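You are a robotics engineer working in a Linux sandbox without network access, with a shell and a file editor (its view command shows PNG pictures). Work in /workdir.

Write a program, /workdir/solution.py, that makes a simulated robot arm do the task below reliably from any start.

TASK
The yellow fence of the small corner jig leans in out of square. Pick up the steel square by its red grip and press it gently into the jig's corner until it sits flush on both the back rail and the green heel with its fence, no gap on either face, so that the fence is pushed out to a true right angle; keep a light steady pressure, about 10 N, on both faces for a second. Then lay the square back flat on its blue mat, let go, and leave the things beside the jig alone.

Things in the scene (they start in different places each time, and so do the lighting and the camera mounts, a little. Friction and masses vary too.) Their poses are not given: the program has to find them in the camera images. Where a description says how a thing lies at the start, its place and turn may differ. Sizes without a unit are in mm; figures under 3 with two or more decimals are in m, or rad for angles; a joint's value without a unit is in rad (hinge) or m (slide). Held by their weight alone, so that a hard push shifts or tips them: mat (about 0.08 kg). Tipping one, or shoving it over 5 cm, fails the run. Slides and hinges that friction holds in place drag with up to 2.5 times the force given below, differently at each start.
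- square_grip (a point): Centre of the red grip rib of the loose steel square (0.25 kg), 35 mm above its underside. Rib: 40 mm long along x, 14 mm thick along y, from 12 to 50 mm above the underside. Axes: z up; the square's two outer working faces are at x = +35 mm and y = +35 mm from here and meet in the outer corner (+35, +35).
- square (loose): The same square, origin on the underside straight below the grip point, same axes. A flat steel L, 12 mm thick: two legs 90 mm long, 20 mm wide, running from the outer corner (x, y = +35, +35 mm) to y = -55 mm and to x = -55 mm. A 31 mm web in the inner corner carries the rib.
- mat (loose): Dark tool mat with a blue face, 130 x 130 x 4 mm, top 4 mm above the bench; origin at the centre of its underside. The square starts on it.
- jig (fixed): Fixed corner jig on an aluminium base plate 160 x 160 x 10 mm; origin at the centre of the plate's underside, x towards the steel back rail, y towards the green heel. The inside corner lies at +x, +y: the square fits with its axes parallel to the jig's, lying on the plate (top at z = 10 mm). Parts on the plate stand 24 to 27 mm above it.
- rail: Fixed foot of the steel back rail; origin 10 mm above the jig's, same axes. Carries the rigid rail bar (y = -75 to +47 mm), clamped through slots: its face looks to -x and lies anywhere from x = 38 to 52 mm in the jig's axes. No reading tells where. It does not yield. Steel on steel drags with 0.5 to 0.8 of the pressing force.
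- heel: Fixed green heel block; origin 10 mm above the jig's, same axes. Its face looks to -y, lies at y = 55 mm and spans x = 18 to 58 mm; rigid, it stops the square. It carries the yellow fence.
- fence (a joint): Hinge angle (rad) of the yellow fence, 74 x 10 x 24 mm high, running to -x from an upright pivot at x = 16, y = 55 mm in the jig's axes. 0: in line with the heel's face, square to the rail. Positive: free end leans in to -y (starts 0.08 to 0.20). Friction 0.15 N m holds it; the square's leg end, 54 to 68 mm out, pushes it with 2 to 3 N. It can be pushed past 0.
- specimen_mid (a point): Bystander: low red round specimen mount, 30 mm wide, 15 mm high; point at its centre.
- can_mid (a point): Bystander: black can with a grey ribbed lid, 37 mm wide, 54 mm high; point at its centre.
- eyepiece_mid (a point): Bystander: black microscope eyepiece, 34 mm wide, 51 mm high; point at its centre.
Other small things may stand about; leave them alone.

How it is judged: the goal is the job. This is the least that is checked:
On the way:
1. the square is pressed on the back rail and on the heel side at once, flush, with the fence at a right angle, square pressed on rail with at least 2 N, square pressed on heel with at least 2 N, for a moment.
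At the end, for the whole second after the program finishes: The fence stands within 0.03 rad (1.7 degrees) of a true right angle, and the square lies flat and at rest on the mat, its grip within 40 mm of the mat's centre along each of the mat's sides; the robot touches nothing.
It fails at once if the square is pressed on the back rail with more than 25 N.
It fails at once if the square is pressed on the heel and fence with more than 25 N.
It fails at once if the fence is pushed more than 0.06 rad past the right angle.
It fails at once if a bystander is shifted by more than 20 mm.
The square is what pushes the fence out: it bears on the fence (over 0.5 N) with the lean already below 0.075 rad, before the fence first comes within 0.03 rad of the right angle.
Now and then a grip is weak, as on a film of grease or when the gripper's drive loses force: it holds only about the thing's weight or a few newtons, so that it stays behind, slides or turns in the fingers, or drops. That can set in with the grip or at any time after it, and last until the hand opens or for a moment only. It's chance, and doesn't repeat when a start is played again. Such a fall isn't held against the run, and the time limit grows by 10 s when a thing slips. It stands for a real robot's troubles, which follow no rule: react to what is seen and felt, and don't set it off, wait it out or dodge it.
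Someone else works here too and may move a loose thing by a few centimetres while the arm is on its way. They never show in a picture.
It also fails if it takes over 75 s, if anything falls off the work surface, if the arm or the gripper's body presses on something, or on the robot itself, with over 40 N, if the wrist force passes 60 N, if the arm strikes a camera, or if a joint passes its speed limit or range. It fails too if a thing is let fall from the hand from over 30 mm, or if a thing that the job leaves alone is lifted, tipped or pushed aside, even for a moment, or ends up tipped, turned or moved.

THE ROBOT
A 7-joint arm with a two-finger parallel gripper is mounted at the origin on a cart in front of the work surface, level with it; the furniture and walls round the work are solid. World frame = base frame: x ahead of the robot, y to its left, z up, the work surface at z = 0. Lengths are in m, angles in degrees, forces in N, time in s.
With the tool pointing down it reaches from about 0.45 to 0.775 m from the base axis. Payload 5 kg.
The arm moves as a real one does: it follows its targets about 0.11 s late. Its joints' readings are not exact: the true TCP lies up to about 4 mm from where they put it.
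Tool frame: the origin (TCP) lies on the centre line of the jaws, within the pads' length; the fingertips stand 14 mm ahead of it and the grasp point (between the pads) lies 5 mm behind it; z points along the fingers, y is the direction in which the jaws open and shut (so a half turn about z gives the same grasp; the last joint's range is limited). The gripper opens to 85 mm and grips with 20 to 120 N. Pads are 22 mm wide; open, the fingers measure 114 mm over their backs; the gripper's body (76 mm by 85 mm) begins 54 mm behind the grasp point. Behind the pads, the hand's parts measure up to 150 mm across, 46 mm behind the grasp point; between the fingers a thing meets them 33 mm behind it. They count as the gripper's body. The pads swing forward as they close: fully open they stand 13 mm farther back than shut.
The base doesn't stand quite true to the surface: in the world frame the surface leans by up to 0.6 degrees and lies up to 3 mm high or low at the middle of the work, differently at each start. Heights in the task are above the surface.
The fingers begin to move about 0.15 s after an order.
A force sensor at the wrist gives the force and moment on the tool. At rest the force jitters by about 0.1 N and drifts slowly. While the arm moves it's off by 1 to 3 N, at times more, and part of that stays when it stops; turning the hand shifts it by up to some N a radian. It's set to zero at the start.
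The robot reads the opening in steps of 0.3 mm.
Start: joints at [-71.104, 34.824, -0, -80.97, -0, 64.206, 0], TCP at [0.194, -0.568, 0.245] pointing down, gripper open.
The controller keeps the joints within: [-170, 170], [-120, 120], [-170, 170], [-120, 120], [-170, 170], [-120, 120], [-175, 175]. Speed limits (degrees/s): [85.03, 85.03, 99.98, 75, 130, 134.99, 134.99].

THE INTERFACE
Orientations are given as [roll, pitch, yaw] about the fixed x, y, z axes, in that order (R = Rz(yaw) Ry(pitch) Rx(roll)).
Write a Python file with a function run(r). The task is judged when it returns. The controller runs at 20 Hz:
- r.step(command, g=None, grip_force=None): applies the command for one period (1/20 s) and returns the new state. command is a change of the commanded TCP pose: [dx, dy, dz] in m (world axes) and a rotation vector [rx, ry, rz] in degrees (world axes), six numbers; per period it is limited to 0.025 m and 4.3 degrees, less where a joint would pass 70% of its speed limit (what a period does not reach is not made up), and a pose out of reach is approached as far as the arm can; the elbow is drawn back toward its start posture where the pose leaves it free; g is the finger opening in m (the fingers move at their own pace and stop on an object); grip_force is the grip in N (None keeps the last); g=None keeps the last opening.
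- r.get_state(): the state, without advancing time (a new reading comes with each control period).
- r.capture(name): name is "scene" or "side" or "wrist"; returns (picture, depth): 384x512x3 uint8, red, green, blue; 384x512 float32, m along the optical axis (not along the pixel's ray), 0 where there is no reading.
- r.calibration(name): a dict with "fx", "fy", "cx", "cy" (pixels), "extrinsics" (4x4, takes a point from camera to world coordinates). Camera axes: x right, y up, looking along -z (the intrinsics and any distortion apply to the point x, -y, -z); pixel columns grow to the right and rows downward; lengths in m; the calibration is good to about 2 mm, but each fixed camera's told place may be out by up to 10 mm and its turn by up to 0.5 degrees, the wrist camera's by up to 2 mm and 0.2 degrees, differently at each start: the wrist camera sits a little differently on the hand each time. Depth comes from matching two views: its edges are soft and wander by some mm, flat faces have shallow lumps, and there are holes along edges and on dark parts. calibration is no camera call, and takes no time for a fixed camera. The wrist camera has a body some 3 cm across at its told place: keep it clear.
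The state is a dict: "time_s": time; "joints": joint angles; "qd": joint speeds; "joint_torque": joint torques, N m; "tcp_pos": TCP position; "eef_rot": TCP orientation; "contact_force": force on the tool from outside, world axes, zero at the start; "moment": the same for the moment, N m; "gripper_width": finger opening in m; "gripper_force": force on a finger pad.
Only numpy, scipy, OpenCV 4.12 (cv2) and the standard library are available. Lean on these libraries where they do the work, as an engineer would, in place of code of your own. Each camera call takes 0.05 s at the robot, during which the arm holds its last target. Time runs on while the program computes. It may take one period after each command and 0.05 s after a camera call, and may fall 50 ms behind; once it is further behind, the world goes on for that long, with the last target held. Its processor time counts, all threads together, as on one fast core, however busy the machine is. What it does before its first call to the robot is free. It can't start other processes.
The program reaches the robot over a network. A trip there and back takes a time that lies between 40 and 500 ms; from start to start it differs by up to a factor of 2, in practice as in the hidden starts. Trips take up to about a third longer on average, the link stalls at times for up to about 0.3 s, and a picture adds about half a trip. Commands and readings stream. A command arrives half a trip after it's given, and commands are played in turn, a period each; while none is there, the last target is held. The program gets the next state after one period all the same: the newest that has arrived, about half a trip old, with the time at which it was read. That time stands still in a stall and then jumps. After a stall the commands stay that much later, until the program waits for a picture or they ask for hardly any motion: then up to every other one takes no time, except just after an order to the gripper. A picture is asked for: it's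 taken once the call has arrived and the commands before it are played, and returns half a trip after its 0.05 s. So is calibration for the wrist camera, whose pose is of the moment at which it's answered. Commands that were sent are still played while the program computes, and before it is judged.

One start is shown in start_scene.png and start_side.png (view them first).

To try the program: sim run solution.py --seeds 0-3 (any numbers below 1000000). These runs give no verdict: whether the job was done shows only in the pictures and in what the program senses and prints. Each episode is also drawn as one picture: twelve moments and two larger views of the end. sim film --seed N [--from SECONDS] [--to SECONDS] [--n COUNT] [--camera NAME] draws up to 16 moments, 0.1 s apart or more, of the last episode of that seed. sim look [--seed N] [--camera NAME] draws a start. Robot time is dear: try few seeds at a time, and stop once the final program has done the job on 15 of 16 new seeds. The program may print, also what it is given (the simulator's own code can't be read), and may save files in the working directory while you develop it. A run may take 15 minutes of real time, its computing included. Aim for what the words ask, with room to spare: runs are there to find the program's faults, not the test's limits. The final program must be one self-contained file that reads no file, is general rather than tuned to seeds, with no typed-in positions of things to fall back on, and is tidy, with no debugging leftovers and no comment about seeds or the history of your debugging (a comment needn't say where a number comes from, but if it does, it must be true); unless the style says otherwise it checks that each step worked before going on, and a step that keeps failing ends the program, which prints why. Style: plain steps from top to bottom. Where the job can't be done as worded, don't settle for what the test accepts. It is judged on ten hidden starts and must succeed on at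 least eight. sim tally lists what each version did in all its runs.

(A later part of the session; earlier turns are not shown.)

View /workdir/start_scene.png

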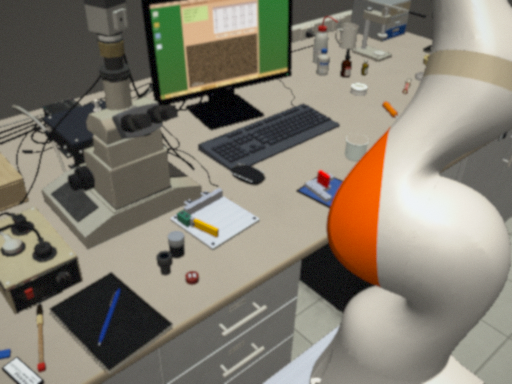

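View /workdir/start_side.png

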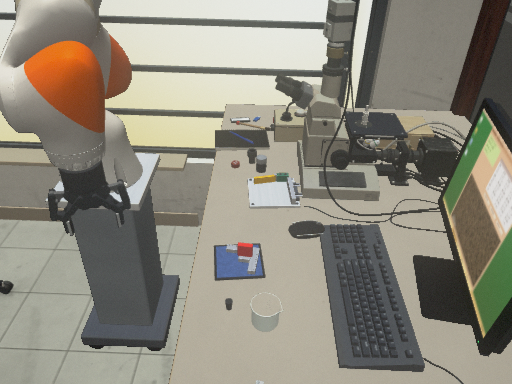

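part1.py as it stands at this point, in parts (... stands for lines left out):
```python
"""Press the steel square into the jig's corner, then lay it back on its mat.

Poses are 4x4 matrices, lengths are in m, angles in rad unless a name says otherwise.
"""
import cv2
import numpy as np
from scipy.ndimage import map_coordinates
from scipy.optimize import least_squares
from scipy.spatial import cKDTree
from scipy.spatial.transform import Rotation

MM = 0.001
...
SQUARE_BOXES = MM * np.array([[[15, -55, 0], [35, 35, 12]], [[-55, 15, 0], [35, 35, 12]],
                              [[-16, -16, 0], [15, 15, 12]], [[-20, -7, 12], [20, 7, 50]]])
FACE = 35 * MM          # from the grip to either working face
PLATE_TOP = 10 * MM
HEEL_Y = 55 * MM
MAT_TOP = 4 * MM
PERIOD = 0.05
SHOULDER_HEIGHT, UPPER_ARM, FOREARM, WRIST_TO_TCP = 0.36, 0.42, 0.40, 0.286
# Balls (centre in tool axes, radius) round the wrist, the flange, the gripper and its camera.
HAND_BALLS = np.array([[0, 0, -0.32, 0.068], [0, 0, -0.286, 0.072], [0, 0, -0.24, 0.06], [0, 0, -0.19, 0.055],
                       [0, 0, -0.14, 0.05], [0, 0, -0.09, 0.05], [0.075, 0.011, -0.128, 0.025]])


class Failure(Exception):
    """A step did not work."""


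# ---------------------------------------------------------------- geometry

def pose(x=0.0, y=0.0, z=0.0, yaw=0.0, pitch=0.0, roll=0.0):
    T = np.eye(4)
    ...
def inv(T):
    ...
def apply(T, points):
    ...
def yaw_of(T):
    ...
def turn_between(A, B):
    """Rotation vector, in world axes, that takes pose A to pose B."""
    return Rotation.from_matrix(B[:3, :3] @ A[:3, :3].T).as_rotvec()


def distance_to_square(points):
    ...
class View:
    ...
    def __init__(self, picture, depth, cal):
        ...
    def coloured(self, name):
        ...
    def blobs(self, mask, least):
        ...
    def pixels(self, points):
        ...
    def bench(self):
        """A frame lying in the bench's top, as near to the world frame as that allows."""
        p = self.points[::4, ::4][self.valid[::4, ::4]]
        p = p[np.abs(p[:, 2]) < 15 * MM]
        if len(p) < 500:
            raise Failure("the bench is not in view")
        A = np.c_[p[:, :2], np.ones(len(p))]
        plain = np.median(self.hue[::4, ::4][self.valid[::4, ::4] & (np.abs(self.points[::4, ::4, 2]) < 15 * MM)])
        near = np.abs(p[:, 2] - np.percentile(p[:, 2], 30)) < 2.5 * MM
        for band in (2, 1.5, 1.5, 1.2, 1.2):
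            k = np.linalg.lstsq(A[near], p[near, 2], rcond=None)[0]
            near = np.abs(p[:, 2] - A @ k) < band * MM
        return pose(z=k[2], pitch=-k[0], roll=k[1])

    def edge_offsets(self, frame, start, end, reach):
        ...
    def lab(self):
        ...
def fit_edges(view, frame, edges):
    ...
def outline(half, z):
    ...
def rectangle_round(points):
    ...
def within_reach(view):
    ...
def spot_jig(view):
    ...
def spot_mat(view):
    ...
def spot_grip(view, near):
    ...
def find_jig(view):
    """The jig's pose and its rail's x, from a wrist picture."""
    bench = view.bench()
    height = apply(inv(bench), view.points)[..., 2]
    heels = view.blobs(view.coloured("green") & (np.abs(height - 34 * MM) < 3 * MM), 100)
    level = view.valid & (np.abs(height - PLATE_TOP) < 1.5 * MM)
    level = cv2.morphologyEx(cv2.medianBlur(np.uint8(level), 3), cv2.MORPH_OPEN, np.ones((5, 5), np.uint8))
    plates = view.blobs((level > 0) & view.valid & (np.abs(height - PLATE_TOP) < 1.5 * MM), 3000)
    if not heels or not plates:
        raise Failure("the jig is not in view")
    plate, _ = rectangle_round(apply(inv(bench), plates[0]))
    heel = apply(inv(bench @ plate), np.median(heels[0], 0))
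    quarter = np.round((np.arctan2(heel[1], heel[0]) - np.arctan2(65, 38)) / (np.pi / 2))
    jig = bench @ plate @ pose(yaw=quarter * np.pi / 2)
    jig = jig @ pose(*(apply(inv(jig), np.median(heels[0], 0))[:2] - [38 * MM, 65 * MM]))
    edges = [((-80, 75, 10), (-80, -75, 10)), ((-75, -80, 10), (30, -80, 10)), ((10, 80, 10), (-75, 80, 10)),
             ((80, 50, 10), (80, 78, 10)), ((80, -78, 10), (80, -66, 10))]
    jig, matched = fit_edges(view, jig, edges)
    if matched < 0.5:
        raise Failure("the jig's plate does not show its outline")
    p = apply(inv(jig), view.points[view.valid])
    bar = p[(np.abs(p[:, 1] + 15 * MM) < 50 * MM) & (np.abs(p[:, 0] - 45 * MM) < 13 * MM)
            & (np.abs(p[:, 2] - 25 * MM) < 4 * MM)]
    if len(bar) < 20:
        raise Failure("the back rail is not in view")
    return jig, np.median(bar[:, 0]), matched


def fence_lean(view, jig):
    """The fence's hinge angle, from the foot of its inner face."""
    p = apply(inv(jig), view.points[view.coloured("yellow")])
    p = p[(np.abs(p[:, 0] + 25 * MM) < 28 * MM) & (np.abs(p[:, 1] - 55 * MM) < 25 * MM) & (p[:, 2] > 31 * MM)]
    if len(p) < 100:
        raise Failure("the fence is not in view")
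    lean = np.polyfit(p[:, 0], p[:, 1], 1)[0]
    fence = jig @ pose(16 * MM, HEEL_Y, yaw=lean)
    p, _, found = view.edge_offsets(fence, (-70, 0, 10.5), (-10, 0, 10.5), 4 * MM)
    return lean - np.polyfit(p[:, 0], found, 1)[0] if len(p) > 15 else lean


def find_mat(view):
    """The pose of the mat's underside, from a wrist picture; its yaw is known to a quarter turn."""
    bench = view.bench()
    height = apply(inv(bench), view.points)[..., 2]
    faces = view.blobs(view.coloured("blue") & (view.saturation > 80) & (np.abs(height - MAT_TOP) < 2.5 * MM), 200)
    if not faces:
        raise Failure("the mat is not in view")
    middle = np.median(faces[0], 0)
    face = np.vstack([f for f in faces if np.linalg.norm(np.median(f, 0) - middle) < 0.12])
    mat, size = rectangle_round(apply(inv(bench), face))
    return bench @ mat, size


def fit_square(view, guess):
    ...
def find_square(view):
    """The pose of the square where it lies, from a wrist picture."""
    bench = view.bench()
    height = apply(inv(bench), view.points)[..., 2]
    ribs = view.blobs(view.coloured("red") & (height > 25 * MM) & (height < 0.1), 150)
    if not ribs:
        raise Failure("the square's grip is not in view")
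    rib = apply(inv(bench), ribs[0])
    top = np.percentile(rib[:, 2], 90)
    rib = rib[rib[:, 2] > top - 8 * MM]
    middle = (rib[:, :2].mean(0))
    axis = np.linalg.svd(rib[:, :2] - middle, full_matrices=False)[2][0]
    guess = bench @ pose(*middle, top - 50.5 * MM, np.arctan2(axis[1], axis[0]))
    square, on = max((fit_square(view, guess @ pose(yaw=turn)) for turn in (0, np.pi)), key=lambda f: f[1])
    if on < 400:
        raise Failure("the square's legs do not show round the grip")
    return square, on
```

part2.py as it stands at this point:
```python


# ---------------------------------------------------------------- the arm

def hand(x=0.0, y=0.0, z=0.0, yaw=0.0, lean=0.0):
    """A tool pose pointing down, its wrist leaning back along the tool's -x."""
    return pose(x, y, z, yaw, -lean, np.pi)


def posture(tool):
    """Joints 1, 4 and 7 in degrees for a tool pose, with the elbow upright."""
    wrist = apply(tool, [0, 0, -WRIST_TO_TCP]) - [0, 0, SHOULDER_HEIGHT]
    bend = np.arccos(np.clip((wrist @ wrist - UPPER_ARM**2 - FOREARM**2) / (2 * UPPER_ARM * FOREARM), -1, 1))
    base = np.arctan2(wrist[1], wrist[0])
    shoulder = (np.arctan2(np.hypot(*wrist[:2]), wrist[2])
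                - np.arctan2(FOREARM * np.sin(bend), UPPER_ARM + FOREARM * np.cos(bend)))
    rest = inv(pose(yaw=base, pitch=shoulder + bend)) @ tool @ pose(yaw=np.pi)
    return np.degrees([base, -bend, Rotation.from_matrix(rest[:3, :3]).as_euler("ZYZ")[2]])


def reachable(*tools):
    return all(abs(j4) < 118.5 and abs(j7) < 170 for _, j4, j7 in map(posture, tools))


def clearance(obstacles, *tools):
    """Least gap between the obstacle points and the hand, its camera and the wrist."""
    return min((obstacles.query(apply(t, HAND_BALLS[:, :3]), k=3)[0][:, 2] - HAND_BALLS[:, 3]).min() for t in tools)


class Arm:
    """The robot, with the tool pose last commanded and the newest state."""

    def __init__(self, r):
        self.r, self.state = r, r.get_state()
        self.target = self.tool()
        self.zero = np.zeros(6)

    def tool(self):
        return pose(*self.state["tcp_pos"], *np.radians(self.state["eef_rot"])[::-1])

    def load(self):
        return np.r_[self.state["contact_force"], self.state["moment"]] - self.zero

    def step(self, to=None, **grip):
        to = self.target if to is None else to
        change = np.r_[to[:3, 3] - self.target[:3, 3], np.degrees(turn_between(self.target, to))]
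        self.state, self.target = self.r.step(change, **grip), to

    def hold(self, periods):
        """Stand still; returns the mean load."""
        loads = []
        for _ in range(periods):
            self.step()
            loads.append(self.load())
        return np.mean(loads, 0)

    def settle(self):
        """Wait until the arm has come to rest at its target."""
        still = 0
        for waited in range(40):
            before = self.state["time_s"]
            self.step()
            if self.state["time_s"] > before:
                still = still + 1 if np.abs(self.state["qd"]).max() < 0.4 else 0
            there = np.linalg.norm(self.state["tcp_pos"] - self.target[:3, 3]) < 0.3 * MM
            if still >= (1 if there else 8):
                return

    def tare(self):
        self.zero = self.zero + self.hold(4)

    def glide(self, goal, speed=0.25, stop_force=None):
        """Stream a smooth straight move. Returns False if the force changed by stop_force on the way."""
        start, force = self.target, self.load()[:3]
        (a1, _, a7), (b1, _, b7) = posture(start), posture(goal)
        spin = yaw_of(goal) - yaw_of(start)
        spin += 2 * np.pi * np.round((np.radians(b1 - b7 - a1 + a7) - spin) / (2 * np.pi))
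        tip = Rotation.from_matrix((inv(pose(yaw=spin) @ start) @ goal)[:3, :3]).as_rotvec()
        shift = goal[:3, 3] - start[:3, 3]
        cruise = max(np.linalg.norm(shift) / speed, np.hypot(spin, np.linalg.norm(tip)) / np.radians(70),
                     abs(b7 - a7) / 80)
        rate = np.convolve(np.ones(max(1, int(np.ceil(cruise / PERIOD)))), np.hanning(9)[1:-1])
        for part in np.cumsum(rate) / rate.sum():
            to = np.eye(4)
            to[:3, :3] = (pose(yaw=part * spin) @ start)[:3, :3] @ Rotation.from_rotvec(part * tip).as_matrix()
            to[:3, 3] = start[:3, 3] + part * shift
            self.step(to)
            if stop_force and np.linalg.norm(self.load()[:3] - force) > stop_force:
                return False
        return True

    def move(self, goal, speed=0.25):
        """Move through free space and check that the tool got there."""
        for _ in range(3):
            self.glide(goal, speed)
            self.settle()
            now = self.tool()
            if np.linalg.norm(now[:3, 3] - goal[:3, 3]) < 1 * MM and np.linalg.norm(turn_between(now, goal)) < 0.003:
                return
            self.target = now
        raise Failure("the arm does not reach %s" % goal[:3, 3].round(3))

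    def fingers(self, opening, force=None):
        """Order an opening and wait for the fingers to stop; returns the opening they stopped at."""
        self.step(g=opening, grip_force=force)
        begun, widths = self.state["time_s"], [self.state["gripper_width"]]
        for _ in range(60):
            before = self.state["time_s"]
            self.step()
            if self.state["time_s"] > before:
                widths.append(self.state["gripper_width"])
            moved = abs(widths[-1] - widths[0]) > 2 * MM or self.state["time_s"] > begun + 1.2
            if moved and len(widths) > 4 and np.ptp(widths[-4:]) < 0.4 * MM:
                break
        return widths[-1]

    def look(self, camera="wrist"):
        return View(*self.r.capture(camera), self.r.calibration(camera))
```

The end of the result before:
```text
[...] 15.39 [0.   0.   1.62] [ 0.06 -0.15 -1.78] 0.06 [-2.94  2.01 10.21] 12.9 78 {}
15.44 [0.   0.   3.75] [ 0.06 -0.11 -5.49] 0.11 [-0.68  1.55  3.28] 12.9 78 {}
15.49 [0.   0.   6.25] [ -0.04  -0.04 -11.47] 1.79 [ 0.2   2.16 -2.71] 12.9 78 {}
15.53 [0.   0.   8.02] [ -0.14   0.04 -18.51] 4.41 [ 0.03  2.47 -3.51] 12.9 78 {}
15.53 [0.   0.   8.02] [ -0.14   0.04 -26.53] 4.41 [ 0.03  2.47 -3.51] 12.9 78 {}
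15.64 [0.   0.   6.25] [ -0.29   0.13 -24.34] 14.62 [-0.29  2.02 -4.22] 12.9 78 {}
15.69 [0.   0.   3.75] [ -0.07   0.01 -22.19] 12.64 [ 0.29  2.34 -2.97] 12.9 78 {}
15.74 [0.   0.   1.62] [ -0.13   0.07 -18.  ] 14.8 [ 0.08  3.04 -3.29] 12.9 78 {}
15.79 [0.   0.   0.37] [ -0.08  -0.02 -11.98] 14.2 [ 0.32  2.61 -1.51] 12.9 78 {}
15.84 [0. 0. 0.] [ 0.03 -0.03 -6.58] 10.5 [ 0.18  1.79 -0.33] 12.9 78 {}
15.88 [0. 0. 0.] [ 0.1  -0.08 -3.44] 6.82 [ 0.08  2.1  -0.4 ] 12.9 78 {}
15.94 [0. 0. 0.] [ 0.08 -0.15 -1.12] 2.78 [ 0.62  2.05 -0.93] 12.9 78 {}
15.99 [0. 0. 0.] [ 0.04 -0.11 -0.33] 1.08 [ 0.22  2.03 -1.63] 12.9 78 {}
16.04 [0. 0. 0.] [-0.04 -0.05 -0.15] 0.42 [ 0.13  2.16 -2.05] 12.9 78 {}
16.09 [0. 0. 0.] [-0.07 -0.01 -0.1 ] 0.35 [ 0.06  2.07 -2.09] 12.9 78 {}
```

```bash
cd /workdir; cat > solution.py <<'E'
"""Press the steel square into the jig's corner, then lay it back on its mat.

The steps are in run(), at the bottom. Poses are 4x4 matrices, lengths are in m, forces in N
and angles in rad unless a name or a docstring says otherwise.
"""
import cv2
import numpy as np
from scipy.ndimage import map_coordinates
from scipy.optimize import least_squares
from scipy.spatial import cKDTree
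from scipy.spatial.transform import Rotation
from scipy.stats import theilslopes

MM = 0.001
DEG = np.pi / 180

# The square as boxes (low corner, high corner) in its own axes: two legs, the web, the rib.
SQUARE_BOXES = MM * np.array([[[15, -55, 0], [35, 35, 12]], [[-55, 15, 0], [35, 35, 12]],
                              [[-16, -16, 0], [15, 15, 12]], [[-20, -7, 12], [20, 7, 50]]])
SQUARE_FEET = MM * np.array([[35, 35, 0], [35, -55, 0], [15, -55, 0], [-55, 15, 0], [-55, 35, 0]])
FACE = 35 * MM              # from the grip to either working face
PLATE_TOP = 10 * MM
HEEL_Y = 55 * MM
MAT_TOP = 4 * MM

PERIOD = 0.05
SHOULDER_HEIGHT, UPPER_ARM, FOREARM, WRIST_TO_TCP = 0.36, 0.42, 0.40, 0.286
# Balls (centre in tool axes, radius) round the wrist, the flange, the gripper and its camera.
HAND_BALLS = np.array([[0, 0, -0.32, 0.068], [0, 0, -0.286, 0.072], [0, 0, -0.24, 0.06], [0, 0, -0.19, 0.055],
                       [0, 0, -0.14, 0.05], [0, 0, -0.09, 0.05], [0.075, 0.011, -0.128, 0.025]])
STIFFNESS = np.array([6.0, 11.0, 35.0]) / MM    # of the held square towards rail, heel and plate

OPENING = 36 * MM           # narrow enough to open beside the heel
GRIP_FORCE = 80.0
CARRY_HEIGHT = 45 * MM      # of the square's underside: clear of the parts on the jig
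CARRY_SPEED = 0.16
PRESSURE = 10.0
FORCE_RATE = 2.0            # a force error decays at this rate, 1/s: slow against the link's delay
TRIES = 4


class Failure(Exception):
    """A step did not work."""


# ---------------------------------------------------------------- geometry

def pose(x=0.0, y=0.0, z=0.0, yaw=0.0, pitch=0.0, roll=0.0):
    T = np.eye(4)
    T[:3, :3] = Rotation.from_euler("xyz", [roll, pitch, yaw]).as_matrix()
    T[:3, 3] = x, y, z
    return T


def inv(T):
    return np.linalg.inv(T)


def apply(T, points):
    return np.asarray(points) @ T[:3, :3].T + T[:3, 3]


def yaw_of(T):
    return np.arctan2(T[1, 0], T[0, 0])


def tilt_of(T):
    return np.arccos(min(T[2, 2], 1.0))


def turn_between(A, B):
    """Rotation vector, in world axes, that takes pose A to pose B."""
    return Rotation.from_matrix(B[:3, :3] @ A[:3, :3].T).as_rotvec()


def close_to(A, B, distance, angle):
    return np.linalg.norm(A[:3, 3] - B[:3, 3]) < distance and np.linalg.norm(turn_between(A, B)) < angle


def raised(T, height):
    return pose(z=height) @ T


def square_surface(points):
    """Signed distance from points, in the square's axes, to its surface, and the normal there."""
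    offsets = points[:, None] - SQUARE_BOXES.mean(1)
    beyond = np.abs(offsets) - np.ptp(SQUARE_BOXES, axis=1) / 2
    distance = np.linalg.norm(np.maximum(beyond, 0), axis=2) + np.minimum(beyond.max(2), 0)
    nearest = np.arange(len(points)), distance.argmin(1)
    beyond = beyond[nearest]
    normal = (np.maximum(beyond, 0) + 1e-9 * np.eye(3)[beyond.argmax(1)]) * np.copysign(1, offsets[nearest])
    return distance[nearest], normal / np.linalg.norm(normal, axis=1, keepdims=True)


def rectangle_round(points):
    (x, y), size, angle = cv2.minAreaRect(np.float32(points[:, :2] / MM))
    return pose(x * MM, y * MM, yaw=angle * DEG), MM * np.array(size)


# ---------------------------------------------------------------- seeing

class View:
    """One picture, with the world point of every pixel."""

    COLOURS = {"red": (0, 9, 90), "yellow": (23, 8, 115), "green": (72, 16, 50), "blue": (112, 12, 55)}

    def __init__(self, picture, depth, cal):
        self.picture, self.depth, self.cal, self.valid = picture, depth, cal, depth > 0
        v, u = np.indices(depth.shape)
        rays = np.dstack([(u - cal["cx"]) / cal["fx"], (cal["cy"] - v) / cal["fy"], -np.ones(u.shape)])
        self.points = apply(cal["extrinsics"], rays * depth[..., None])
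        self.hue, self.saturation, self.value = cv2.split(cv2.cvtColor(picture, cv2.COLOR_RGB2HSV))

    def coloured(self, name):
        hue, spread, least_saturation = self.COLOURS[name]
        off = np.abs((self.hue.astype(int) - hue + 90) % 180 - 90)
        return self.valid & (off <= spread) & (self.saturation >= least_saturation) & (self.value >= 30)

    def height_over(self, frame):
        return (self.points - frame[:3, 3]) @ frame[:3, 2]

    def within_reach(self):
        """Pixels on low things on the part of the bench that the arm can work on."""
        radius = np.hypot(self.points[..., 0], self.points[..., 1])
        return self.valid & (radius > 0.35) & (radius < 0.8) & (np.abs(self.points[..., 2] - 0.025) < 0.05)

    def blobs(self, mask, least):
        """World points of each patch of the mask that has at least so many pixels, largest first."""
        closed = cv2.morphologyEx(np.uint8(mask), cv2.MORPH_CLOSE, np.ones((3, 3), np.uint8))
        _, labels, stats, _ = cv2.connectedComponentsWithStats(closed)
        areas = stats[1:, cv2.CC_STAT_AREA]
        return [self.points[mask & (labels == i + 1)] for i in np.argsort(-areas)[:8] if areas[i] >= least]

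    def pixels(self, points):
        """Rows and columns at which world points show."""
        p = apply(inv(self.cal["extrinsics"]), points)
        return np.stack([self.cal["cy"] + self.cal["fy"] * p[..., 1] / p[..., 2],
                         self.cal["cx"] - self.cal["fx"] * p[..., 0] / p[..., 2]])

    def edge_offsets(self, frame, start, end, reach):
        """Points along a level edge (ends in mm), its normal, and how far off the colour edge lies."""
        start, end = MM * np.array(start, float), MM * np.array(end, float)
        along = np.linspace(start, end, int(np.linalg.norm(end - start) / (2 * MM)))
        normal = np.cross(end - start, [0, 0, 1]) / np.linalg.norm(end - start)
        offsets = np.arange(-reach, reach, 0.2 * MM)
        at = self.pixels(apply(frame, along[:, None] + offsets[:, None] * normal))
        rgb = np.dstack([map_coordinates(c, at, np.float32, order=1, cval=np.nan) for c in cv2.split(self.picture)])
        seen = np.isfinite(rgb).all((1, 2))
        lab = cv2.cvtColor(cv2.blur(np.nan_to_num(rgb) / 255, (5, 1)), cv2.COLOR_RGB2Lab) * [1, 2.5, 2.5]
        change = np.linalg.norm(lab[:, 6:] - lab[:, :-6], axis=2)
        seen &= change.max(1) > 8
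        weight = np.maximum(change - 0.7 * change.max(1, keepdims=True), 0)[seen]
        return along[seen], normal, weight @ offsets[3:-3] / weight.sum(1)


def spot_jig(view):
    """Rough place of the jig's centre from a fixed camera: by the yellow fence beside the green heel."""
    area = view.within_reach()
    for fence in view.blobs(view.coloured("yellow") & area, 25):
        for heel in view.blobs(view.coloured("green") & area, 10):
            f, h = np.median(fence, 0)[:2], np.median(heel, 0)[:2]
            if 0.035 < np.linalg.norm(h - f) < 0.085:
                yaw = np.arctan2(h[1] - f[1], h[0] - f[0]) - 0.15
                return apply(pose(*(f + h) / 2, yaw=yaw), [-8 * MM, -58 * MM, 0])
    return None


def spot_mat(view):
    """Rough pose of the mat from a fixed camera: the blue patch of its size on the bench."""
    for face in view.blobs(view.coloured("blue") & view.within_reach() & (view.points[..., 2] < 0.03), 150):
        mat, size = rectangle_round(face)
        if size.min() > 0.07 and size.max() < 0.19:
            return mat
    return None


def spot_grip(view):
    """Rough place of the square from a fixed camera: the largest red patch that stands high enough."""
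    for rib in view.blobs(view.coloured("red") & view.within_reach(), 40):
        if np.percentile(rib[:, 2], 90) > 25 * MM:
            return np.median(rib, 0)
    return None


def tall_things(view):
    """Points on whatever stands high on the bench, without the stray ones at depth edges."""
    smooth = cv2.morphologyEx(view.depth, cv2.MORPH_GRADIENT, np.ones((3, 3), np.uint8)) < 0.06
    p = view.points[view.valid & smooth]
    return p[(p[:, 2] > 0.09) & (p[:, 2] < 0.6) & (p[:, 0] > 0.42) & (p[:, 0] < 0.95)]


def find_bench(view):
    """A frame in the bench's top, otherwise like the world frame, from a wrist picture."""
    p = view.points[::4, ::4][view.valid[::4, ::4]]
    p = p[np.abs(p[:, 2]) < 15 * MM]
    if len(p) < 1000:
        raise Failure("the bench is not in view")
    A = np.c_[p[:, :2], np.ones(len(p))]
    near = np.abs(p[:, 2] - np.percentile(p[:, 2], 25)) < 2.5 * MM
    for band in (2, 1.5, 1.5, 1.2, 1.2):
        k = np.linalg.lstsq(A[near], p[near, 2], rcond=None)[0]
        near = np.abs(p[:, 2] - A @ k) < band * MM
    return pose(z=k[2], pitch=-k[0], roll=k[1])


def find_jig(view, bench):
    """The jig's pose and the x of its rail's face, from a wrist picture."""
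    height = view.height_over(bench)
    heels = view.blobs(view.coloured("green") & (np.abs(height - 34 * MM) < 3 * MM), 100)
    level = view.valid & (np.abs(height - PLATE_TOP) < 1.5 * MM)
    broad = cv2.morphologyEx(cv2.medianBlur(np.uint8(level), 3), cv2.MORPH_OPEN, np.ones((5, 5), np.uint8))
    plates = view.blobs(level & (broad > 0), 3000)
    if not heels or not plates:
        raise Failure("the jig is not in view")

    # The plate gives the turn up to a quarter; the heel gives the quarter and the place.
    jig = bench @ rectangle_round(apply(inv(bench), plates[0]))[0]
    heel, heel_in_jig = heels[0].mean(0), np.array([38 * MM, 64 * MM])
    x, y, _ = apply(inv(jig), heel)
    jig = jig @ pose(yaw=np.round((np.arctan2(y, x) - np.arctan2(*heel_in_jig[::-1])) / (90 * DEG)) * 90 * DEG)
    jig = jig @ pose(*(apply(inv(jig), heel)[:2] - heel_in_jig))

    # The colour edges of the plate's top refine it. A fourth unknown lets the outline shrink or swell.
    edges = [((-80, 75, 10), (-80, -75, 10)), ((-75, -80, 10), (30, -80, 10)), ((10, 80, 10), (-75, 80, 10)),
             ((80, 50, 10), (80, 78, 10)), ((80, -78, 10), (80, -66, 10))]
    for reach in (6 * MM, 4 * MM, 3.5 * MM):
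        found = [view.edge_offsets(jig, start, end, reach) for start, end in edges]
        A = np.array([[n[0], n[1], x * n[1] - y * n[0], 1] for along, n, _ in found for x, y, _ in along])
        gaps = np.concatenate([gap for _, _, gap in found])
        if len(gaps) < 80:
            raise Failure("the jig's plate does not show its outline")
        k = least_squares(lambda k: A @ k - gaps, np.zeros(4), loss="soft_l1", f_scale=0.3 * MM,
                          x_scale=[MM, MM, 0.01, MM]).x
        jig = jig @ pose(k[0], k[1], yaw=k[2])
    if np.sum(np.abs(A @ k - gaps) < 0.8 * MM) < 80:
        raise Failure("the outline seen is not that of the jig's plate")

    # The rail's face is where the depth steps up from the plate.
    p = apply(inv(jig), view.points[view.valid]) / MM
    step = p[(np.abs(p[:, 0] - 43) < 11) & (np.abs(p[:, 1] + 15) < 50) & (np.abs(p[:, 2] - 24) < 5)]
    if len(step) < 20:
        raise Failure("the back rail is not in view")
    return jig, np.median(step[:, 0]) * MM


def fence_lean(view, jig):
    """The fence's hinge angle, from the foot of as much of its inner face as shows."""
    p = apply(inv(jig), view.points[view.coloured("yellow")]) / MM
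    top = p[(np.abs(p[:, 0] + 25) < 30) & (np.abs(p[:, 1] - 55) < 25) & (np.abs(p[:, 2] - 34) < 2)]
    if len(top) < 100:
        raise Failure("the fence is not in view")
    lean = np.arctan2(HEEL_Y / MM + 5 - top[:, 1].mean(), 16 - top[:, 0].mean())
    far_end = np.percentile(top[:, 0], 3) - 16
    along, _, gaps = view.edge_offsets(jig @ pose(16 * MM, HEEL_Y, yaw=lean), (far_end, 0, 10), (-8, 0, 10), 3 * MM)
    if len(gaps) < 10:
        raise Failure("too little of the fence shows")
    return lean - theilslopes(gaps, along[:, 0])[0]


def find_mat(view, bench, guess):
    """The pose of the mat's top from a wrist picture, in which the hand may hide much of it."""
    height = view.height_over(bench)[::3, ::3]
    points = apply(inv(bench), view.points[::3, ::3])
    guess = inv(bench) @ guess
    near = view.valid[::3, ::3] & (np.linalg.norm(points - guess[:3, 3], axis=2) < 0.16)
    blue = view.coloured("blue")[::3, ::3]
    face = points[near & blue & (np.abs(height - MAT_TOP) < 3 * MM)]
    bare = points[near & ~blue & (view.value[::3, ::3] > 70) & (np.abs(height) < 2.5 * MM)]
    if len(face) < 100:
        raise Failure("the mat is not in view")

    def misfit(k):
        """How far blue points lie outside the blue face, and bench points inside the mat's dark rim."""
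        out = [np.abs(apply(inv(pose(k[0], k[1], yaw=k[2])), p)[:, :2]).max(1) for p in (face, bare)]
        return np.r_[np.maximum(out[0] - 59 * MM, 0), np.maximum(65 * MM - out[1], 0)] / MM

    fit = least_squares(misfit, [guess[0, 3], guess[1, 3], yaw_of(guess)], loss="soft_l1",
                        x_scale=[MM, MM, DEG], ftol=1e-3, max_nfev=25)
    if np.sum(fit.fun > 4) > 0.05 * len(face):
        raise Failure("the blue patch seen does not fit the mat")
    return bench @ pose(fit.x[0], fit.x[1], np.median(face[:, 2]), fit.x[2])


def fit_square(points, is_red, square):
    """Pull a guess of the square's pose on to depth points. Returns it and how many lie on rib and legs."""
    for band in (9, 7, 5, 4, 3, 3, 2.5, 2.5, 2, 2, 2, 2):
        p = apply(inv(square), points)
        p = p[(p[:, 2] > 6 * MM) & (is_red == (p[:, 2] > 16 * MM))]
        distance, normal = square_surface(p)
        weight = (np.abs(distance) < band * MM) / np.sqrt(1 + np.abs(distance) / (0.3 * band * MM))
        A = np.c_[normal, np.cross(p, normal)[:, ::-1]]
        square = square @ pose(*np.linalg.lstsq(A * weight[:, None], distance * weight, rcond=1e-4)[0])
    on, high = np.abs(distance) < 1.5 * MM, p[:, 2] > 16 * MM
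    return square, np.sum(on & high), np.sum(on & ~high)


def find_square(view, bench, guess=None):
    """The square's pose, lying or held, from a wrist picture."""
    red = view.coloured("red")
    ribs = view.blobs(red & (np.abs(view.height_over(bench) - 0.085) < 0.06), 150)
    if not ribs:
        raise Failure("the square's grip is not in view")
    rib = apply(inv(bench), ribs[0])
    top = np.percentile(rib[:, 2], 90)
    rib = rib[rib[:, 2] > top - 8 * MM, :2]
    axis = np.linalg.eigh(np.cov(rib.T))[1][:, 1]
    crown = bench @ pose(*rib.mean(0), top, np.arctan2(axis[1], axis[0]))

    steel = view.valid & (view.value > 60) & (view.saturation < 70)
    use = (red | steel) & (np.linalg.norm(view.points - apply(crown, [0, 0, -0.035]), axis=2) < 0.075)
    stride = max(1, use.sum() // 4000)
    points, is_red = view.points[use][::stride], red[use][::stride]

    def from_crown(tilts):
        return [crown @ pose(0, 0, 0, yaw, pitch * DEG, roll * DEG) @ pose(z=-50 * MM)
                for yaw in (0, np.pi) for pitch, roll in tilts]

    for guesses in ([] if guess is None else [guess], from_crown([(0, 0)]),
                    from_crown([(22, 0), (-22, 0), (0, 22), (0, -22)])):
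        fits = [fit_square(points, is_red, g) for g in guesses]
        fits = [f for f in fits if f[1] > 0.6 * is_red.sum() and f[2] > 0.5 * f[1]]
        if fits:
            return max(fits, key=lambda f: f[2])[0]
    raise Failure("the square's shape does not fit what is seen round the red grip")


# ---------------------------------------------------------------- moving

def hand(x=0.0, y=0.0, z=0.0, lean=0.0):
    """A tool pose pointing down, its wrist leaning back along -x."""
    return pose(x, y, z, 0.0, -lean, np.pi)


def grip_with(lean):
    """The tool's pose in the square's axes: pads on the rib, their lowest corner just above the web."""
    return hand(z=(17.5 + 19 * np.cos(lean) + 11 * np.sin(lean)) * MM, lean=lean) @ pose(z=5 * MM)


def posture(tool):
    """Joints 1, 4 and 7 for a tool pose, with the elbow upright."""
    wrist = apply(tool, [0, 0, -WRIST_TO_TCP]) - [0, 0, SHOULDER_HEIGHT]
    bend = np.arccos(np.clip((wrist @ wrist - UPPER_ARM**2 - FOREARM**2) / (2 * UPPER_ARM * FOREARM), -1, 1))
    base = np.arctan2(wrist[1], wrist[0])
    shoulder = (np.arctan2(np.hypot(*wrist[:2]), wrist[2])
                - np.arctan2(FOREARM * np.sin(bend), UPPER_ARM + FOREARM * np.cos(bend)))
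    rest = inv(pose(yaw=base, pitch=shoulder + bend)) @ tool
    return base, -bend, np.arctan2(-rest[2, 1], rest[2, 0])


def straight_path(start, goal):
    """The pose at each share of the way, turning so as to stay in the last joint's range; and the turn's size."""
    (a1, _, a7), (b1, _, b7) = posture(start), posture(goal)
    spin = yaw_of(goal) - yaw_of(start)
    spin += 2 * np.pi * np.round((b1 - b7 - a1 + a7 - spin) / (2 * np.pi))
    tip = Rotation.from_matrix((inv(pose(yaw=spin) @ start) @ goal)[:3, :3]).as_rotvec()

    def at(share):
        T = np.eye(4)
        T[:3, :3] = (pose(yaw=share * spin) @ start)[:3, :3] @ Rotation.from_rotvec(share * tip).as_matrix()
        T[:3, 3] = start[:3, 3] + share * (goal[:3, 3] - start[:3, 3])
        return T

    return at, max(np.hypot(spin, np.linalg.norm(tip)), abs(b7 - a7))


class Arm:
    """The robot, with the tool pose last commanded and the newest state."""

    def __init__(self, r):
        self.r, self.state = r, r.get_state()
        self.target = self.tool()
        self.fresh = True           # whether the last period brought a new reading
        self.zero = np.zeros(6)
        self.obstacles = None

    def tool(self):
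        return pose(*self.state["tcp_pos"], *self.state["eef_rot"][::-1] * DEG)

    def load(self):
        return np.r_[self.state["contact_force"], self.state["moment"]] - self.zero

    def holds_rib(self):
        return 9 * MM < self.state["gripper_width"] < 18 * MM

    def look(self, camera="wrist"):
        return View(*self.r.capture(camera), self.r.calibration(camera))

    def can_stand(self, *tools, margin=12 * MM):
        """Whether the arm reaches all these tool poses, with its hand clear of the tall things."""
        for tool in tools:
            _, j4, j7 = posture(tool)
            gaps = self.obstacles.query(apply(tool, HAND_BALLS[:, :3]), k=3)[0][:, 2] - HAND_BALLS[:, 3]
            if abs(j4) > 118.5 * DEG or abs(j7) > 168 * DEG or gaps.min() < margin:
                return False
        return True

    def step(self, to=None, **fingers):
        to = self.target if to is None else to
        before = self.state["time_s"]
        self.state = self.r.step(np.r_[to[:3, 3] - self.target[:3, 3], turn_between(self.target, to) / DEG], **fingers)
        self.target, self.fresh = to, self.state["time_s"] > before

    def readings(self, count):
        """Stand still for so many new states."""
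        states = []
        while len(states) < count:
            self.step()
            if self.fresh:
                states.append(self.state)
        return states

    def tare(self):
        self.zero = np.mean([np.r_[s["contact_force"], s["moment"]] for s in self.readings(5)[1:]], 0)

    def settle(self):
        """Wait for the tool to catch up with its target; returns whether it did."""
        for _ in range(16):
            self.readings(1)
            if close_to(self.tool(), self.target, 0.25 * MM, 0.1 * DEG):
                return True
        return close_to(self.tool(), self.target, 1 * MM, 0.3 * DEG)

    def glide(self, goal, speed, bump=15.0):
        """Stream a smooth straight move, which ends at a bump or when a held rib is lost."""
        at, turn = straight_path(self.target, goal)
        seconds = max(np.linalg.norm(goal[:3, 3] - self.target[:3, 3]) / speed, turn / (70 * DEG), PERIOD)
        rate = np.convolve(np.ones(int(np.ceil(seconds / PERIOD))), np.hanning(9)[1:-1])
        force, held = self.load()[:3], self.holds_rib()
        for share in np.cumsum(rate) / rate.sum():
            self.step(at(share))
            if np.linalg.norm(self.load()[:3]) > np.linalg.norm(force) + bump:
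                self.step(at(max(0.0, share - 6 * rate.max() / rate.sum())))
                raise Failure("the hand bumped into something")
            if held and not self.holds_rib():
                raise Failure("the square slipped out of the fingers")

    def move(self, goal, speed=0.25):
        """Move straight through free space and check that the tool got there."""
        for _ in range(2):
            self.glide(goal, speed)
            if self.settle():
                return
            self.target = self.tool()
        raise Failure("the arm does not reach %s" % goal[:3, 3].round(3))

    def travel(self, goal, speed=0.25):
        """Move a longer way, doing the hand's turn on a stretch of it where there is room."""
        start = self.target
        for first, last in ((0, 1), (0, 0.5), (0.5, 1), (0, 0), (1, 1), (0.25, 0.5), (0.5, 0.75)):
            stops = [start, start.copy(), goal.copy(), goal]
            for stop, share in ((stops[1], first), (stops[2], last)):
                stop[:3, 3] = start[:3, 3] + share * (goal[:3, 3] - start[:3, 3])
            legs = [(a, b) for a, b in zip(stops, stops[1:]) if not np.allclose(a, b)]
            if all(self.can_stand(*map(straight_path(a, b)[0], np.linspace(0.1, 0.9, 9)), margin=6 * MM)
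                   for a, b in legs):
                for _, stop in legs[:-1]:
                    self.glide(stop, speed)
                return self.move(goal, speed)
        raise Failure("there is no clear way to %s" % goal[:3, 3].round(3))

    def fingers(self, opening):
        """Bring the fingers gently to an opening, or on to what is between them."""
        for g in np.linspace(self.state["gripper_width"], opening, 10):
            self.step(g=g, grip_force=GRIP_FORCE)
        for _ in range(8):
            widths = [s["gripper_width"] for s in self.readings(3)]
            stopped = abs(widths[-1] - opening) < 2 * MM or self.state["gripper_force"] > GRIP_FORCE / 2
            if stopped and np.ptp(widths) < 0.7 * MM:
                return


# ---------------------------------------------------------------- the steps

class Job:
    """What is known of the scene, and the steps that act on it."""

    def __init__(self, r):
        self.arm = Arm(r)
        self.bench = self.jig = self.rail_x = self.mat = None
        self.jig_place = self.square_place = None       # rough positions to look at
        self.work_grip = None       # tool pose in the square's axes with which the jig can be reached
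        self.grip = None            # the same as it is now; None with an empty hand

    def survey(self):
        """Find the jig, the mat and the tall things in the fixed cameras."""
        views = [self.arm.look("side"), self.arm.look("scene")]
        self.jig_place = next((s for s in map(spot_jig, views) if s is not None), None)
        self.mat = next((s for s in map(spot_mat, views) if s is not None), None)
        if self.jig_place is None or self.mat is None:
            raise Failure("the fixed cameras do not show both the jig and the mat")
        self.square_place = self.mat[:3, 3]
        far_away = np.full((3, 3), 9.0)
        self.arm.obstacles = cKDTree(np.vstack([far_away, *map(tall_things, views)]), balanced_tree=False)

    def viewpoint(self, place):
        """A tool pose from which the wrist camera overlooks a place on the bench."""
        for lean in (0, 8, 16, 24):
            for back in (50, 35, 20):
                tool = hand(place[0] - (back + 2 * lean) * MM, place[1], 0.12, lean * DEG)
                if self.arm.can_stand(tool, margin=18 * MM):
                    return tool
        raise Failure("there is no room to look at %s" % place.round(3))

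    def measure_jig(self):
        """Measure the jig from above, and choose how far the hand must lean to work in it."""
        if self.arm.target[2, 3] > 0.2:
            self.arm.step(g=OPENING)
            self.arm.glide(self.viewpoint(self.square_place), 0.3)
        self.arm.travel(self.viewpoint(self.jig_place))
        view = self.arm.look()
        self.bench = find_bench(view)
        self.jig, self.rail_x = find_jig(view, self.bench)
        if not 35 * MM < self.rail_x < 55 * MM:
            raise Failure("the rail seems to lie outside its slots")
        corner = self.jig @ pose(self.rail_x - FACE, HEEL_Y - FACE, PLATE_TOP)
        for margin in (20 * MM, 12 * MM):
            for lean in np.arange(0, 33, 2) * DEG:
                self.work_grip = grip_with(lean)
                squares = (corner, raised(corner, 40 * MM), self.entry(PLATE_TOP), self.entry(CARRY_HEIGHT))
                if self.arm.can_stand(*(s @ self.work_grip for s in squares), margin=margin):
                    return
        raise Failure("there is no room for the hand over the jig's corner")

    def entry(self, height):
        """The square's pose over the plate, short of the rail and of the fence at its most leaning."""
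        return self.jig @ pose(self.rail_x - FACE - 7 * MM, -4 * MM, height)

    def look_for_square(self):
        """The pose of the square where it lies; the fixed cameras help if it is not where it was."""
        self.arm.travel(self.viewpoint(self.square_place))
        try:
            return find_square(self.arm.look(), self.bench)
        except Failure:
            spots = (spot_grip(self.arm.look(camera)) for camera in ("side", "scene"))
            self.square_place = next((s for s in spots if s is not None), self.square_place)
            raise

    def levelled(self, square):
        """The pose without its tilt to the bench, if that is no more than the camera's noise."""
        on_bench = inv(self.bench) @ square
        return self.bench @ pose(*on_bench[:3, 3], yaw_of(on_bench)) if tilt_of(on_bench) < 1.2 * DEG else square

    def can_take(self, square, grip):
        return self.arm.can_stand(square @ grip, raised(square @ grip, 45 * MM))

    def pick_up(self):
        """Grip the square by its rib and lift it; with the working grip wherever the arm allows that."""
        arm = self.arm
        square = self.levelled(self.look_for_square())
        grips = (self.work_grip, grip_with(0), pose(yaw=np.pi) @ grip_with(0),
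                 grip_with(20 * DEG), pose(yaw=np.pi) @ grip_with(20 * DEG))
        for _ in range(TRIES):
            self.square_place = square[:3, 3]
            grip = next((g for g in grips if self.can_take(square, g)), None)
            if grip is None:
                raise Failure("the square lies where the hand cannot take it")
            arm.travel(raised(square @ grip, 45 * MM))
            before, square = square, self.levelled(find_square(arm.look(), self.bench, square))
            if close_to(before, square, 4 * MM, 4 * DEG):
                break
        else:
            raise Failure("the square keeps moving")
        arm.move(square @ grip, 0.07)
        arm.fingers(0.0)
        self.grip = grip
        if not arm.holds_rib():
            raise Failure("the fingers did not close on the rib")
        lowest = apply(inv(self.bench) @ square, SQUARE_FEET)[:, 2].min()
        arm.move(raised(arm.target, max(CARRY_HEIGHT - lowest, 20 * MM)), 0.1)
        self.check_grip(3.5 * MM)

    def held_square(self, view):
        return find_square(view, self.bench, self.arm.tool() @ inv(self.grip))

    def check_grip(self, play=1.5 * MM):
        """Check by eye that the square sits in the fingers as it did, and note exactly where."""
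        view = self.arm.look()
        self.arm.step()
        shift = self.grip @ inv(self.arm.tool()) @ self.held_square(view)
        if not close_to(shift, np.eye(4), play, 2.5 * DEG) or tilt_of(shift) > 0.9 * DEG:
            raise Failure("the square slipped in the fingers")
        self.grip = pose(*-shift[:3, 3]) @ self.grip
        return view

    def has_work_grip(self):
        return close_to(self.grip, self.work_grip, 10 * MM, 1 * DEG)

    def touch_down(self, square):
        """Lower the square to its pose on a support, the last bit by feel. Returns the pose at the touch."""
        arm = self.arm
        arm.move(raised(square @ self.grip, 2 * MM), 0.06)
        arm.tare()
        for _ in range(100):
            arm.step(raised(arm.target, -1.5 * MM * PERIOD * arm.fresh))
            if arm.load()[2] > 1.5:
                arm.step(raised(arm.target, arm.tool()[2, 3] - arm.target[2, 3] + 0.25 * MM))
                return arm.target @ inv(self.grip)
        raise Failure("the square does not come down on anything")

    def let_go(self):
        """Open the fingers and lift the hand off the square."""
        self.square_place = self.arm.target[:3, 3]
        self.arm.fingers(OPENING)
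        self.grip = None
        self.arm.move(raised(self.arm.target, max(0.095 - self.arm.target[2, 3], 5 * MM)), 0.12)

    def free_hand(self):
        """After a mishap: set the square down where it is, however it hangs, so as to take it afresh."""
        arm = self.arm
        arm.readings(4)
        if self.grip is not None and arm.holds_rib():
            if np.linalg.norm(apply(inv(self.jig), arm.target[:3, 3]) - [10 * MM, 10 * MM, 45 * MM]) < 25 * MM:
                arm.glide(raised(self.entry(PLATE_TOP) @ self.grip, 1.5 * MM), 0.03)
                arm.settle()
            feet = apply(self.held_square(arm.look()), SQUARE_FEET)
            over_plate = np.abs(apply(inv(self.jig), feet)[:, :2]).max(1).min() < 85 * MM
            drop = apply(inv(self.bench), feet)[:, 2].min() - (PLATE_TOP if over_plate else MAT_TOP) - 1.5 * MM
            if drop > 1 * MM:
                arm.glide(raised(arm.target, -drop), 0.04)
                arm.settle()
        self.let_go()

    def carry_to_jig(self):
        """Bring the square over the jig's plate, taking it anew on the mat if the first grip will not do."""
        if self.grip is None:
            self.pick_up()
        if not self.has_work_grip():
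            self.lay_on_mat(self.work_grip)
            self.pick_up()
            if not self.has_work_grip():
                raise Failure("the square cannot be taken the way the jig needs")
        self.arm.travel(self.entry(CARRY_HEIGHT) @ self.grip, CARRY_SPEED)
        self.check_grip()

    def pushing(self):
        """Forces with which the square pushes towards rail, heel and plate, and the moment on it about z."""
        load = self.arm.load().reshape(2, 3) @ self.jig[:3, :3]
        return load[0] * [-1, -1, 1], load[1, 2]

    def press(self, at, wanted, periods, limit, align=False):
        """Steer the square's commanded (x, y, z, yaw) in the jig, in place, until the pushes stay as wanted.

        An axis whose wanted push is NaN keeps its place. With align, the square also turns until
        the rail bears on the middle of its face rather than on one end. Returns the mean pushes.
        """
        arm, steady = self.arm, []
        for _ in range(240):
            push, moment = self.pushing()
            if arm.fresh:
                error = np.nan_to_num(wanted - push)
                at[:3] += FORCE_RATE * PERIOD * error / STIFFNESS * [1, 1, -1]
                off_middle = moment / push[0] + 10 * MM if align and push[0] > 2.5 else 0.0
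                askew = abs(off_middle) > 25 * MM
                at[3] += np.sign(off_middle) * 0.4 * DEG * PERIOD * askew
                steady = steady + [push] if np.abs(error[:2]).max() < 1.2 and not askew else []
            if len(steady) >= periods:
                return np.mean(steady, 0)
            if np.any(at[:2] > limit) or not arm.holds_rib() or arm.state["gripper_force"] < GRIP_FORCE / 4:
                raise Failure("the square gives way in the fingers")
            arm.step(self.jig @ pose(*at) @ self.grip)
        raise Failure("the pressure does not settle")

    def press_into_corner(self):
        """Seat the square on the rail, slide it along to the heel, pushing the fence out, and press on both."""
        arm, free = self.arm, np.nan
        corner = np.array([self.rail_x - FACE, HEEL_Y - FACE])
        limit = corner + 5 * MM
        at = np.r_[(inv(self.jig) @ self.touch_down(self.entry(PLATE_TOP)))[:3, 3], 0.0]

        at[0] = corner[0] - 1.5 * MM
        arm.glide(self.jig @ pose(*at) @ self.grip, 0.02)
        push = self.press(at, np.array([6.0, free, free]), 4, limit, align=True)
        at[0] -= push[0] / STIFFNESS[0] + 0.1 * MM
        arm.glide(self.jig @ pose(*at) @ self.grip, 0.02)

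        # With the rail unloaded, what resists on the way is the fence alone; the heel must feel more than that.
        at[1] = corner[1] - 1.5 * MM
        arm.glide(self.jig @ pose(*at) @ self.grip, 0.009, bump=12.0)
        on_heel = np.clip(self.pushing()[0][1] + 4.5, PRESSURE, PRESSURE + 2)
        self.press(at, np.array([free, on_heel, free]), 1, limit)
        push = self.press(at, np.array([PRESSURE, on_heel, 1.5]), 26, limit)
        if abs(at[1] - push[1] / STIFFNESS[1] - corner[1]) > 2.5 * MM:
            raise Failure("the square stopped short of the heel")
        self.check_grip()
        print("pressed with %.1f N on the rail and %.1f N on heel and fence" % (push[0], push[1]))

        arm.glide(self.jig @ pose(at[0] - 5 * MM, at[1] - 5 * MM, at[2] + 1 * MM, at[3]) @ self.grip, 0.02)

    def square_the_fence(self):
        self.carry_to_jig()
        self.press_into_corner()

    def check_fence(self):
        """Lift the square out of the corner and see that the fence stands at a right angle."""
        self.arm.move(self.entry(CARRY_HEIGHT) @ self.grip, 0.08)
        lean = fence_lean(self.arm.look(), self.jig)
        print("the fence leans by %.3f rad" % lean)
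        return lean

    def place_on_mat(self, next_grip):
        """The square's pose in the middle of the mat, along its sides, with the least turn that the arm can do."""
        places = [self.mat @ pose(yaw=k * 90 * DEG) @ pose(10 * MM, 10 * MM) for k in range(4)]
        places.sort(key=lambda p: abs(posture(p @ self.grip)[2] - posture(self.arm.target)[2]))
        for place in places:
            if self.can_take(place, self.grip) and (next_grip is None or self.can_take(place, next_grip)):
                return place
        raise Failure("the arm cannot lay the square on the mat")

    def lay_on_mat(self, next_grip=None):
        """Carry the square over the mat, see where the mat is now, set the square down and let go."""
        for _ in range(TRIES):
            self.arm.travel(raised(self.place_on_mat(next_grip), CARRY_HEIGHT) @ self.grip, CARRY_SPEED)
            before, self.mat = self.mat, find_mat(self.check_grip(), self.bench, self.mat)
            if close_to(before, self.mat, 6 * MM, 6 * DEG):
                break
        self.touch_down(self.place_on_mat(next_grip))
        self.let_go()

    def lies_on_mat(self, square, view):
        self.mat = find_mat(view, self.bench, self.mat)
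        on_mat = inv(self.mat) @ square
        return np.abs(on_mat[:2, 3]).max() < 25 * MM and abs(on_mat[2, 3]) < 2.5 * MM and tilt_of(on_mat) < 2 * DEG

    def put_back(self):
        """Lay the square on its mat and see that it lies flat near the middle."""
        if self.grip is None:
            self.pick_up()
        self.lay_on_mat()
        view = self.arm.look()
        if not self.lies_on_mat(find_square(view, self.bench), view):
            raise Failure("the square does not lie flat in the middle of the mat")


def attempt(step, job):
    """Do a step; after a mishap, free the hand and do it again."""
    for _ in range(TRIES):
        try:
            return step()
        except Failure as why:
            reason = why
            print("%s at %.1f s: %s" % (step.__name__, job.arm.state["time_s"], why))
            if job.grip is not None:
                job.free_hand()
    raise Failure("%s keeps failing: %s" % (step.__name__, reason))


def run(r):
    job = Job(r)
    try:
        attempt(job.survey, job)
        attempt(job.measure_jig, job)
        attempt(job.square_the_fence, job)
        job.check_fence()
        attempt(job.put_back, job)
        print("done: the fence is square and the square is back on its mat")
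    except Failure as why:
        print("stopped:", why)
E
cat > a3.py <<'E'
from solution import *
import pickle,time
def F(T): return np.r_[T[:3,3]*1000,Rotation.from_matrix(T[:3,:3]).as_euler('xyz',degrees=True)].round(2)
np.set_printoptions(suppress=True)
log,pics=pickle.load(open('d/r_202.pkl','rb'))
V=[View(*p[1],p[2]) for p in pics]
b=find_bench(V[2]);t=time.time();j,r=find_jig(V[2],b);print(F(j),r,time.time()-t)
m=spot_mat(V[0]);print(F(m),spot_jig(V[0]),spot_grip(V[0]),spot_grip(V[1]))
for i in (2,8,9,10,11):
  try: print(i,fence_lean(V[i],j))
  except Failure as e: print(e)
for i in range(3,12):
  s=pics[i][3];T=pose(*s['tcp_pos'],*s['eef_rot'][::-1]*DEG)
  t=time.time();q=find_square(V[i],b);print(i,F(q),F(grip_with(10*DEG)@inv(T)@q),time.time()-t,np.array(posture(T))/DEG,s['joints'][[0,3,6]])
for i in range(3,8):
  for d in ((0,0),(.04,0),(-.03,.03)):
    t=time.time();print(F(find_mat(V[i],b,pose(*d)@m)),time.time()-t)
E
OMP_NUM_THREADS=1 python3 a3.py
```

```text
[537.86 -29.18   0.46  -0.13   0.45   1.34] 0.04281964130235105 0.2677159309387207
[ 501.29 -216.58    0.      0.      0.     13.31] [ 0.53333455 -0.02912185  0.        ] [ 0.50819853 -0.21284341  0.0234956 ] [ 0.50833795 -0.20532842  0.02625761]
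2 0.17535010280972846
too little of the fence shows
too little of the fence shows
too little of the fence shows
11 0.017744050446814777
3 [ 498.49 -208.97    5.18   -0.2     0.59    9.8 ] [ 45.85   7.62 -65.33  -1.92  -9.26   9.93] 0.131972074508667 [ -24.68249916 -101.34430978  -24.68395514] [ -27.51854495 -101.35175694  -21.97224616]
4 [ 498.94 -209.54    4.78   -0.14    0.53    9.7 ] [  0.85  -0.41 -45.36   0.02  -0.01  -0.19] 0.09700870513916016 [ -25.49652317 -104.53138836  -44.65504524] [ -31.38119447 -104.51808121  -36.62351809]
5 [ 498.97 -209.3     4.83   -0.07    0.56    9.65] [ 0.14  0.12  0.02  0.07 -0.    0.01] 0.08186197280883789 [ -25.4968988  -104.16336375  -46.65415157] [ -30.14454464 -104.14062737  -38.34156544]
6 [ 498.9  -208.32    4.73   -0.13    0.31    9.55] [ 0.14  1.21 -0.29  0.02 -0.23 -0.09] 0.06969165802001953 [ -25.50059035 -104.1540348   -46.64254881] [ -30.04934344 -104.13131043  -38.51739302]
7 [ 498.87 -208.21   44.46   -0.04    0.51   10.2 ] [ 0.29  1.19 -0.23  0.09 -0.05  0.56] 0.09233808517456055 [ -25.49880355 -104.44610317  -44.58963555] [ -29.93567808 -104.43166291  -38.37218058]
8 [539.86 -29.88  14.12  -0.08   0.37   1.33] [ 0.08  1.24 -0.28  0.04 -0.1  -0.02] 0.058229923248291016 [  -3.65408813 -105.69294822   -6.67653157] [  -3.48426375 -105.66915393   -6.99700614]
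9 [546.13 -29.63  10.97  -0.02   0.52   1.15] [ 0.19  1.28 -0.35  0.1  -0.11 -0.2 ] 0.0754539966583252 [  -3.58392346 -104.41768316   -6.53101027] [  -4.05652486 -104.39347226   -5.65184277]
10 [545.81  -9.15  11.04  -0.27   0.3    1.27] [ 0.26  0.76 -0.35 -0.06 -0.31  0.  ] 0.07975053787231445 [  -1.12180233 -104.66560002   -2.83639741] [  -1.19498099 -104.64133893   -2.69965771]
11 [539.61 -27.35  45.04  -0.03   0.24   1.31] [ 0.15  1.04 -0.31  0.09 -0.21 -0.04] 0.08129715919494629 [  -3.34346398 -105.95475484   -6.01461767] [  -4.02546094 -105.93741093   -4.97770191]
[ 494.73 -219.15    5.5    -0.03    0.47   13.05] 0.06401777267456055
[ 494.73 -219.15    5.5    -0.03    0.47   13.05] 0.04891824722290039
[ 494.73 -219.15    5.5    -0.03    0.47   13.05] 0.04685044288635254
[ 494.68 -219.62    5.22   -0.03    0.47   13.04] 0.0437169075012207
[ 494.68 -219.62    5.22   -0.03    0.47   13.04] 0.05863761901855469
[ 494.68 -219.62    5.22   -0.03    0.47   13.04] 0.048520565032958984
[ 495.04 -219.6     5.19   -0.03    0.47   13.09] 0.04600381851196289
[ 495.04 -219.6     5.19   -0.03    0.47   13.09] 0.08483290672302246
[ 495.04 -219.6     5.19   -0.03    0.47   13.09] 0.07407093048095703
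[ 495.   -219.61    5.14   -0.03    0.47   13.11] 0.07180595397949219
[ 495.   -219.61    5.14   -0.03    0.47   13.11] 0.06009531021118164
[ 495.   -219.61    5.14   -0.03    0.47   13.11] 0.046306610107421875
[ 494.91 -219.69    5.23   -0.03    0.47   13.16] 0.05458498001098633
[ 494.91 -219.69    5.23   -0.03    0.47   13.16] 0.08578896522521973
[ 494.91 -219.69    5.23   -0.03    0.47   13.16] 0.06410503387451172
```

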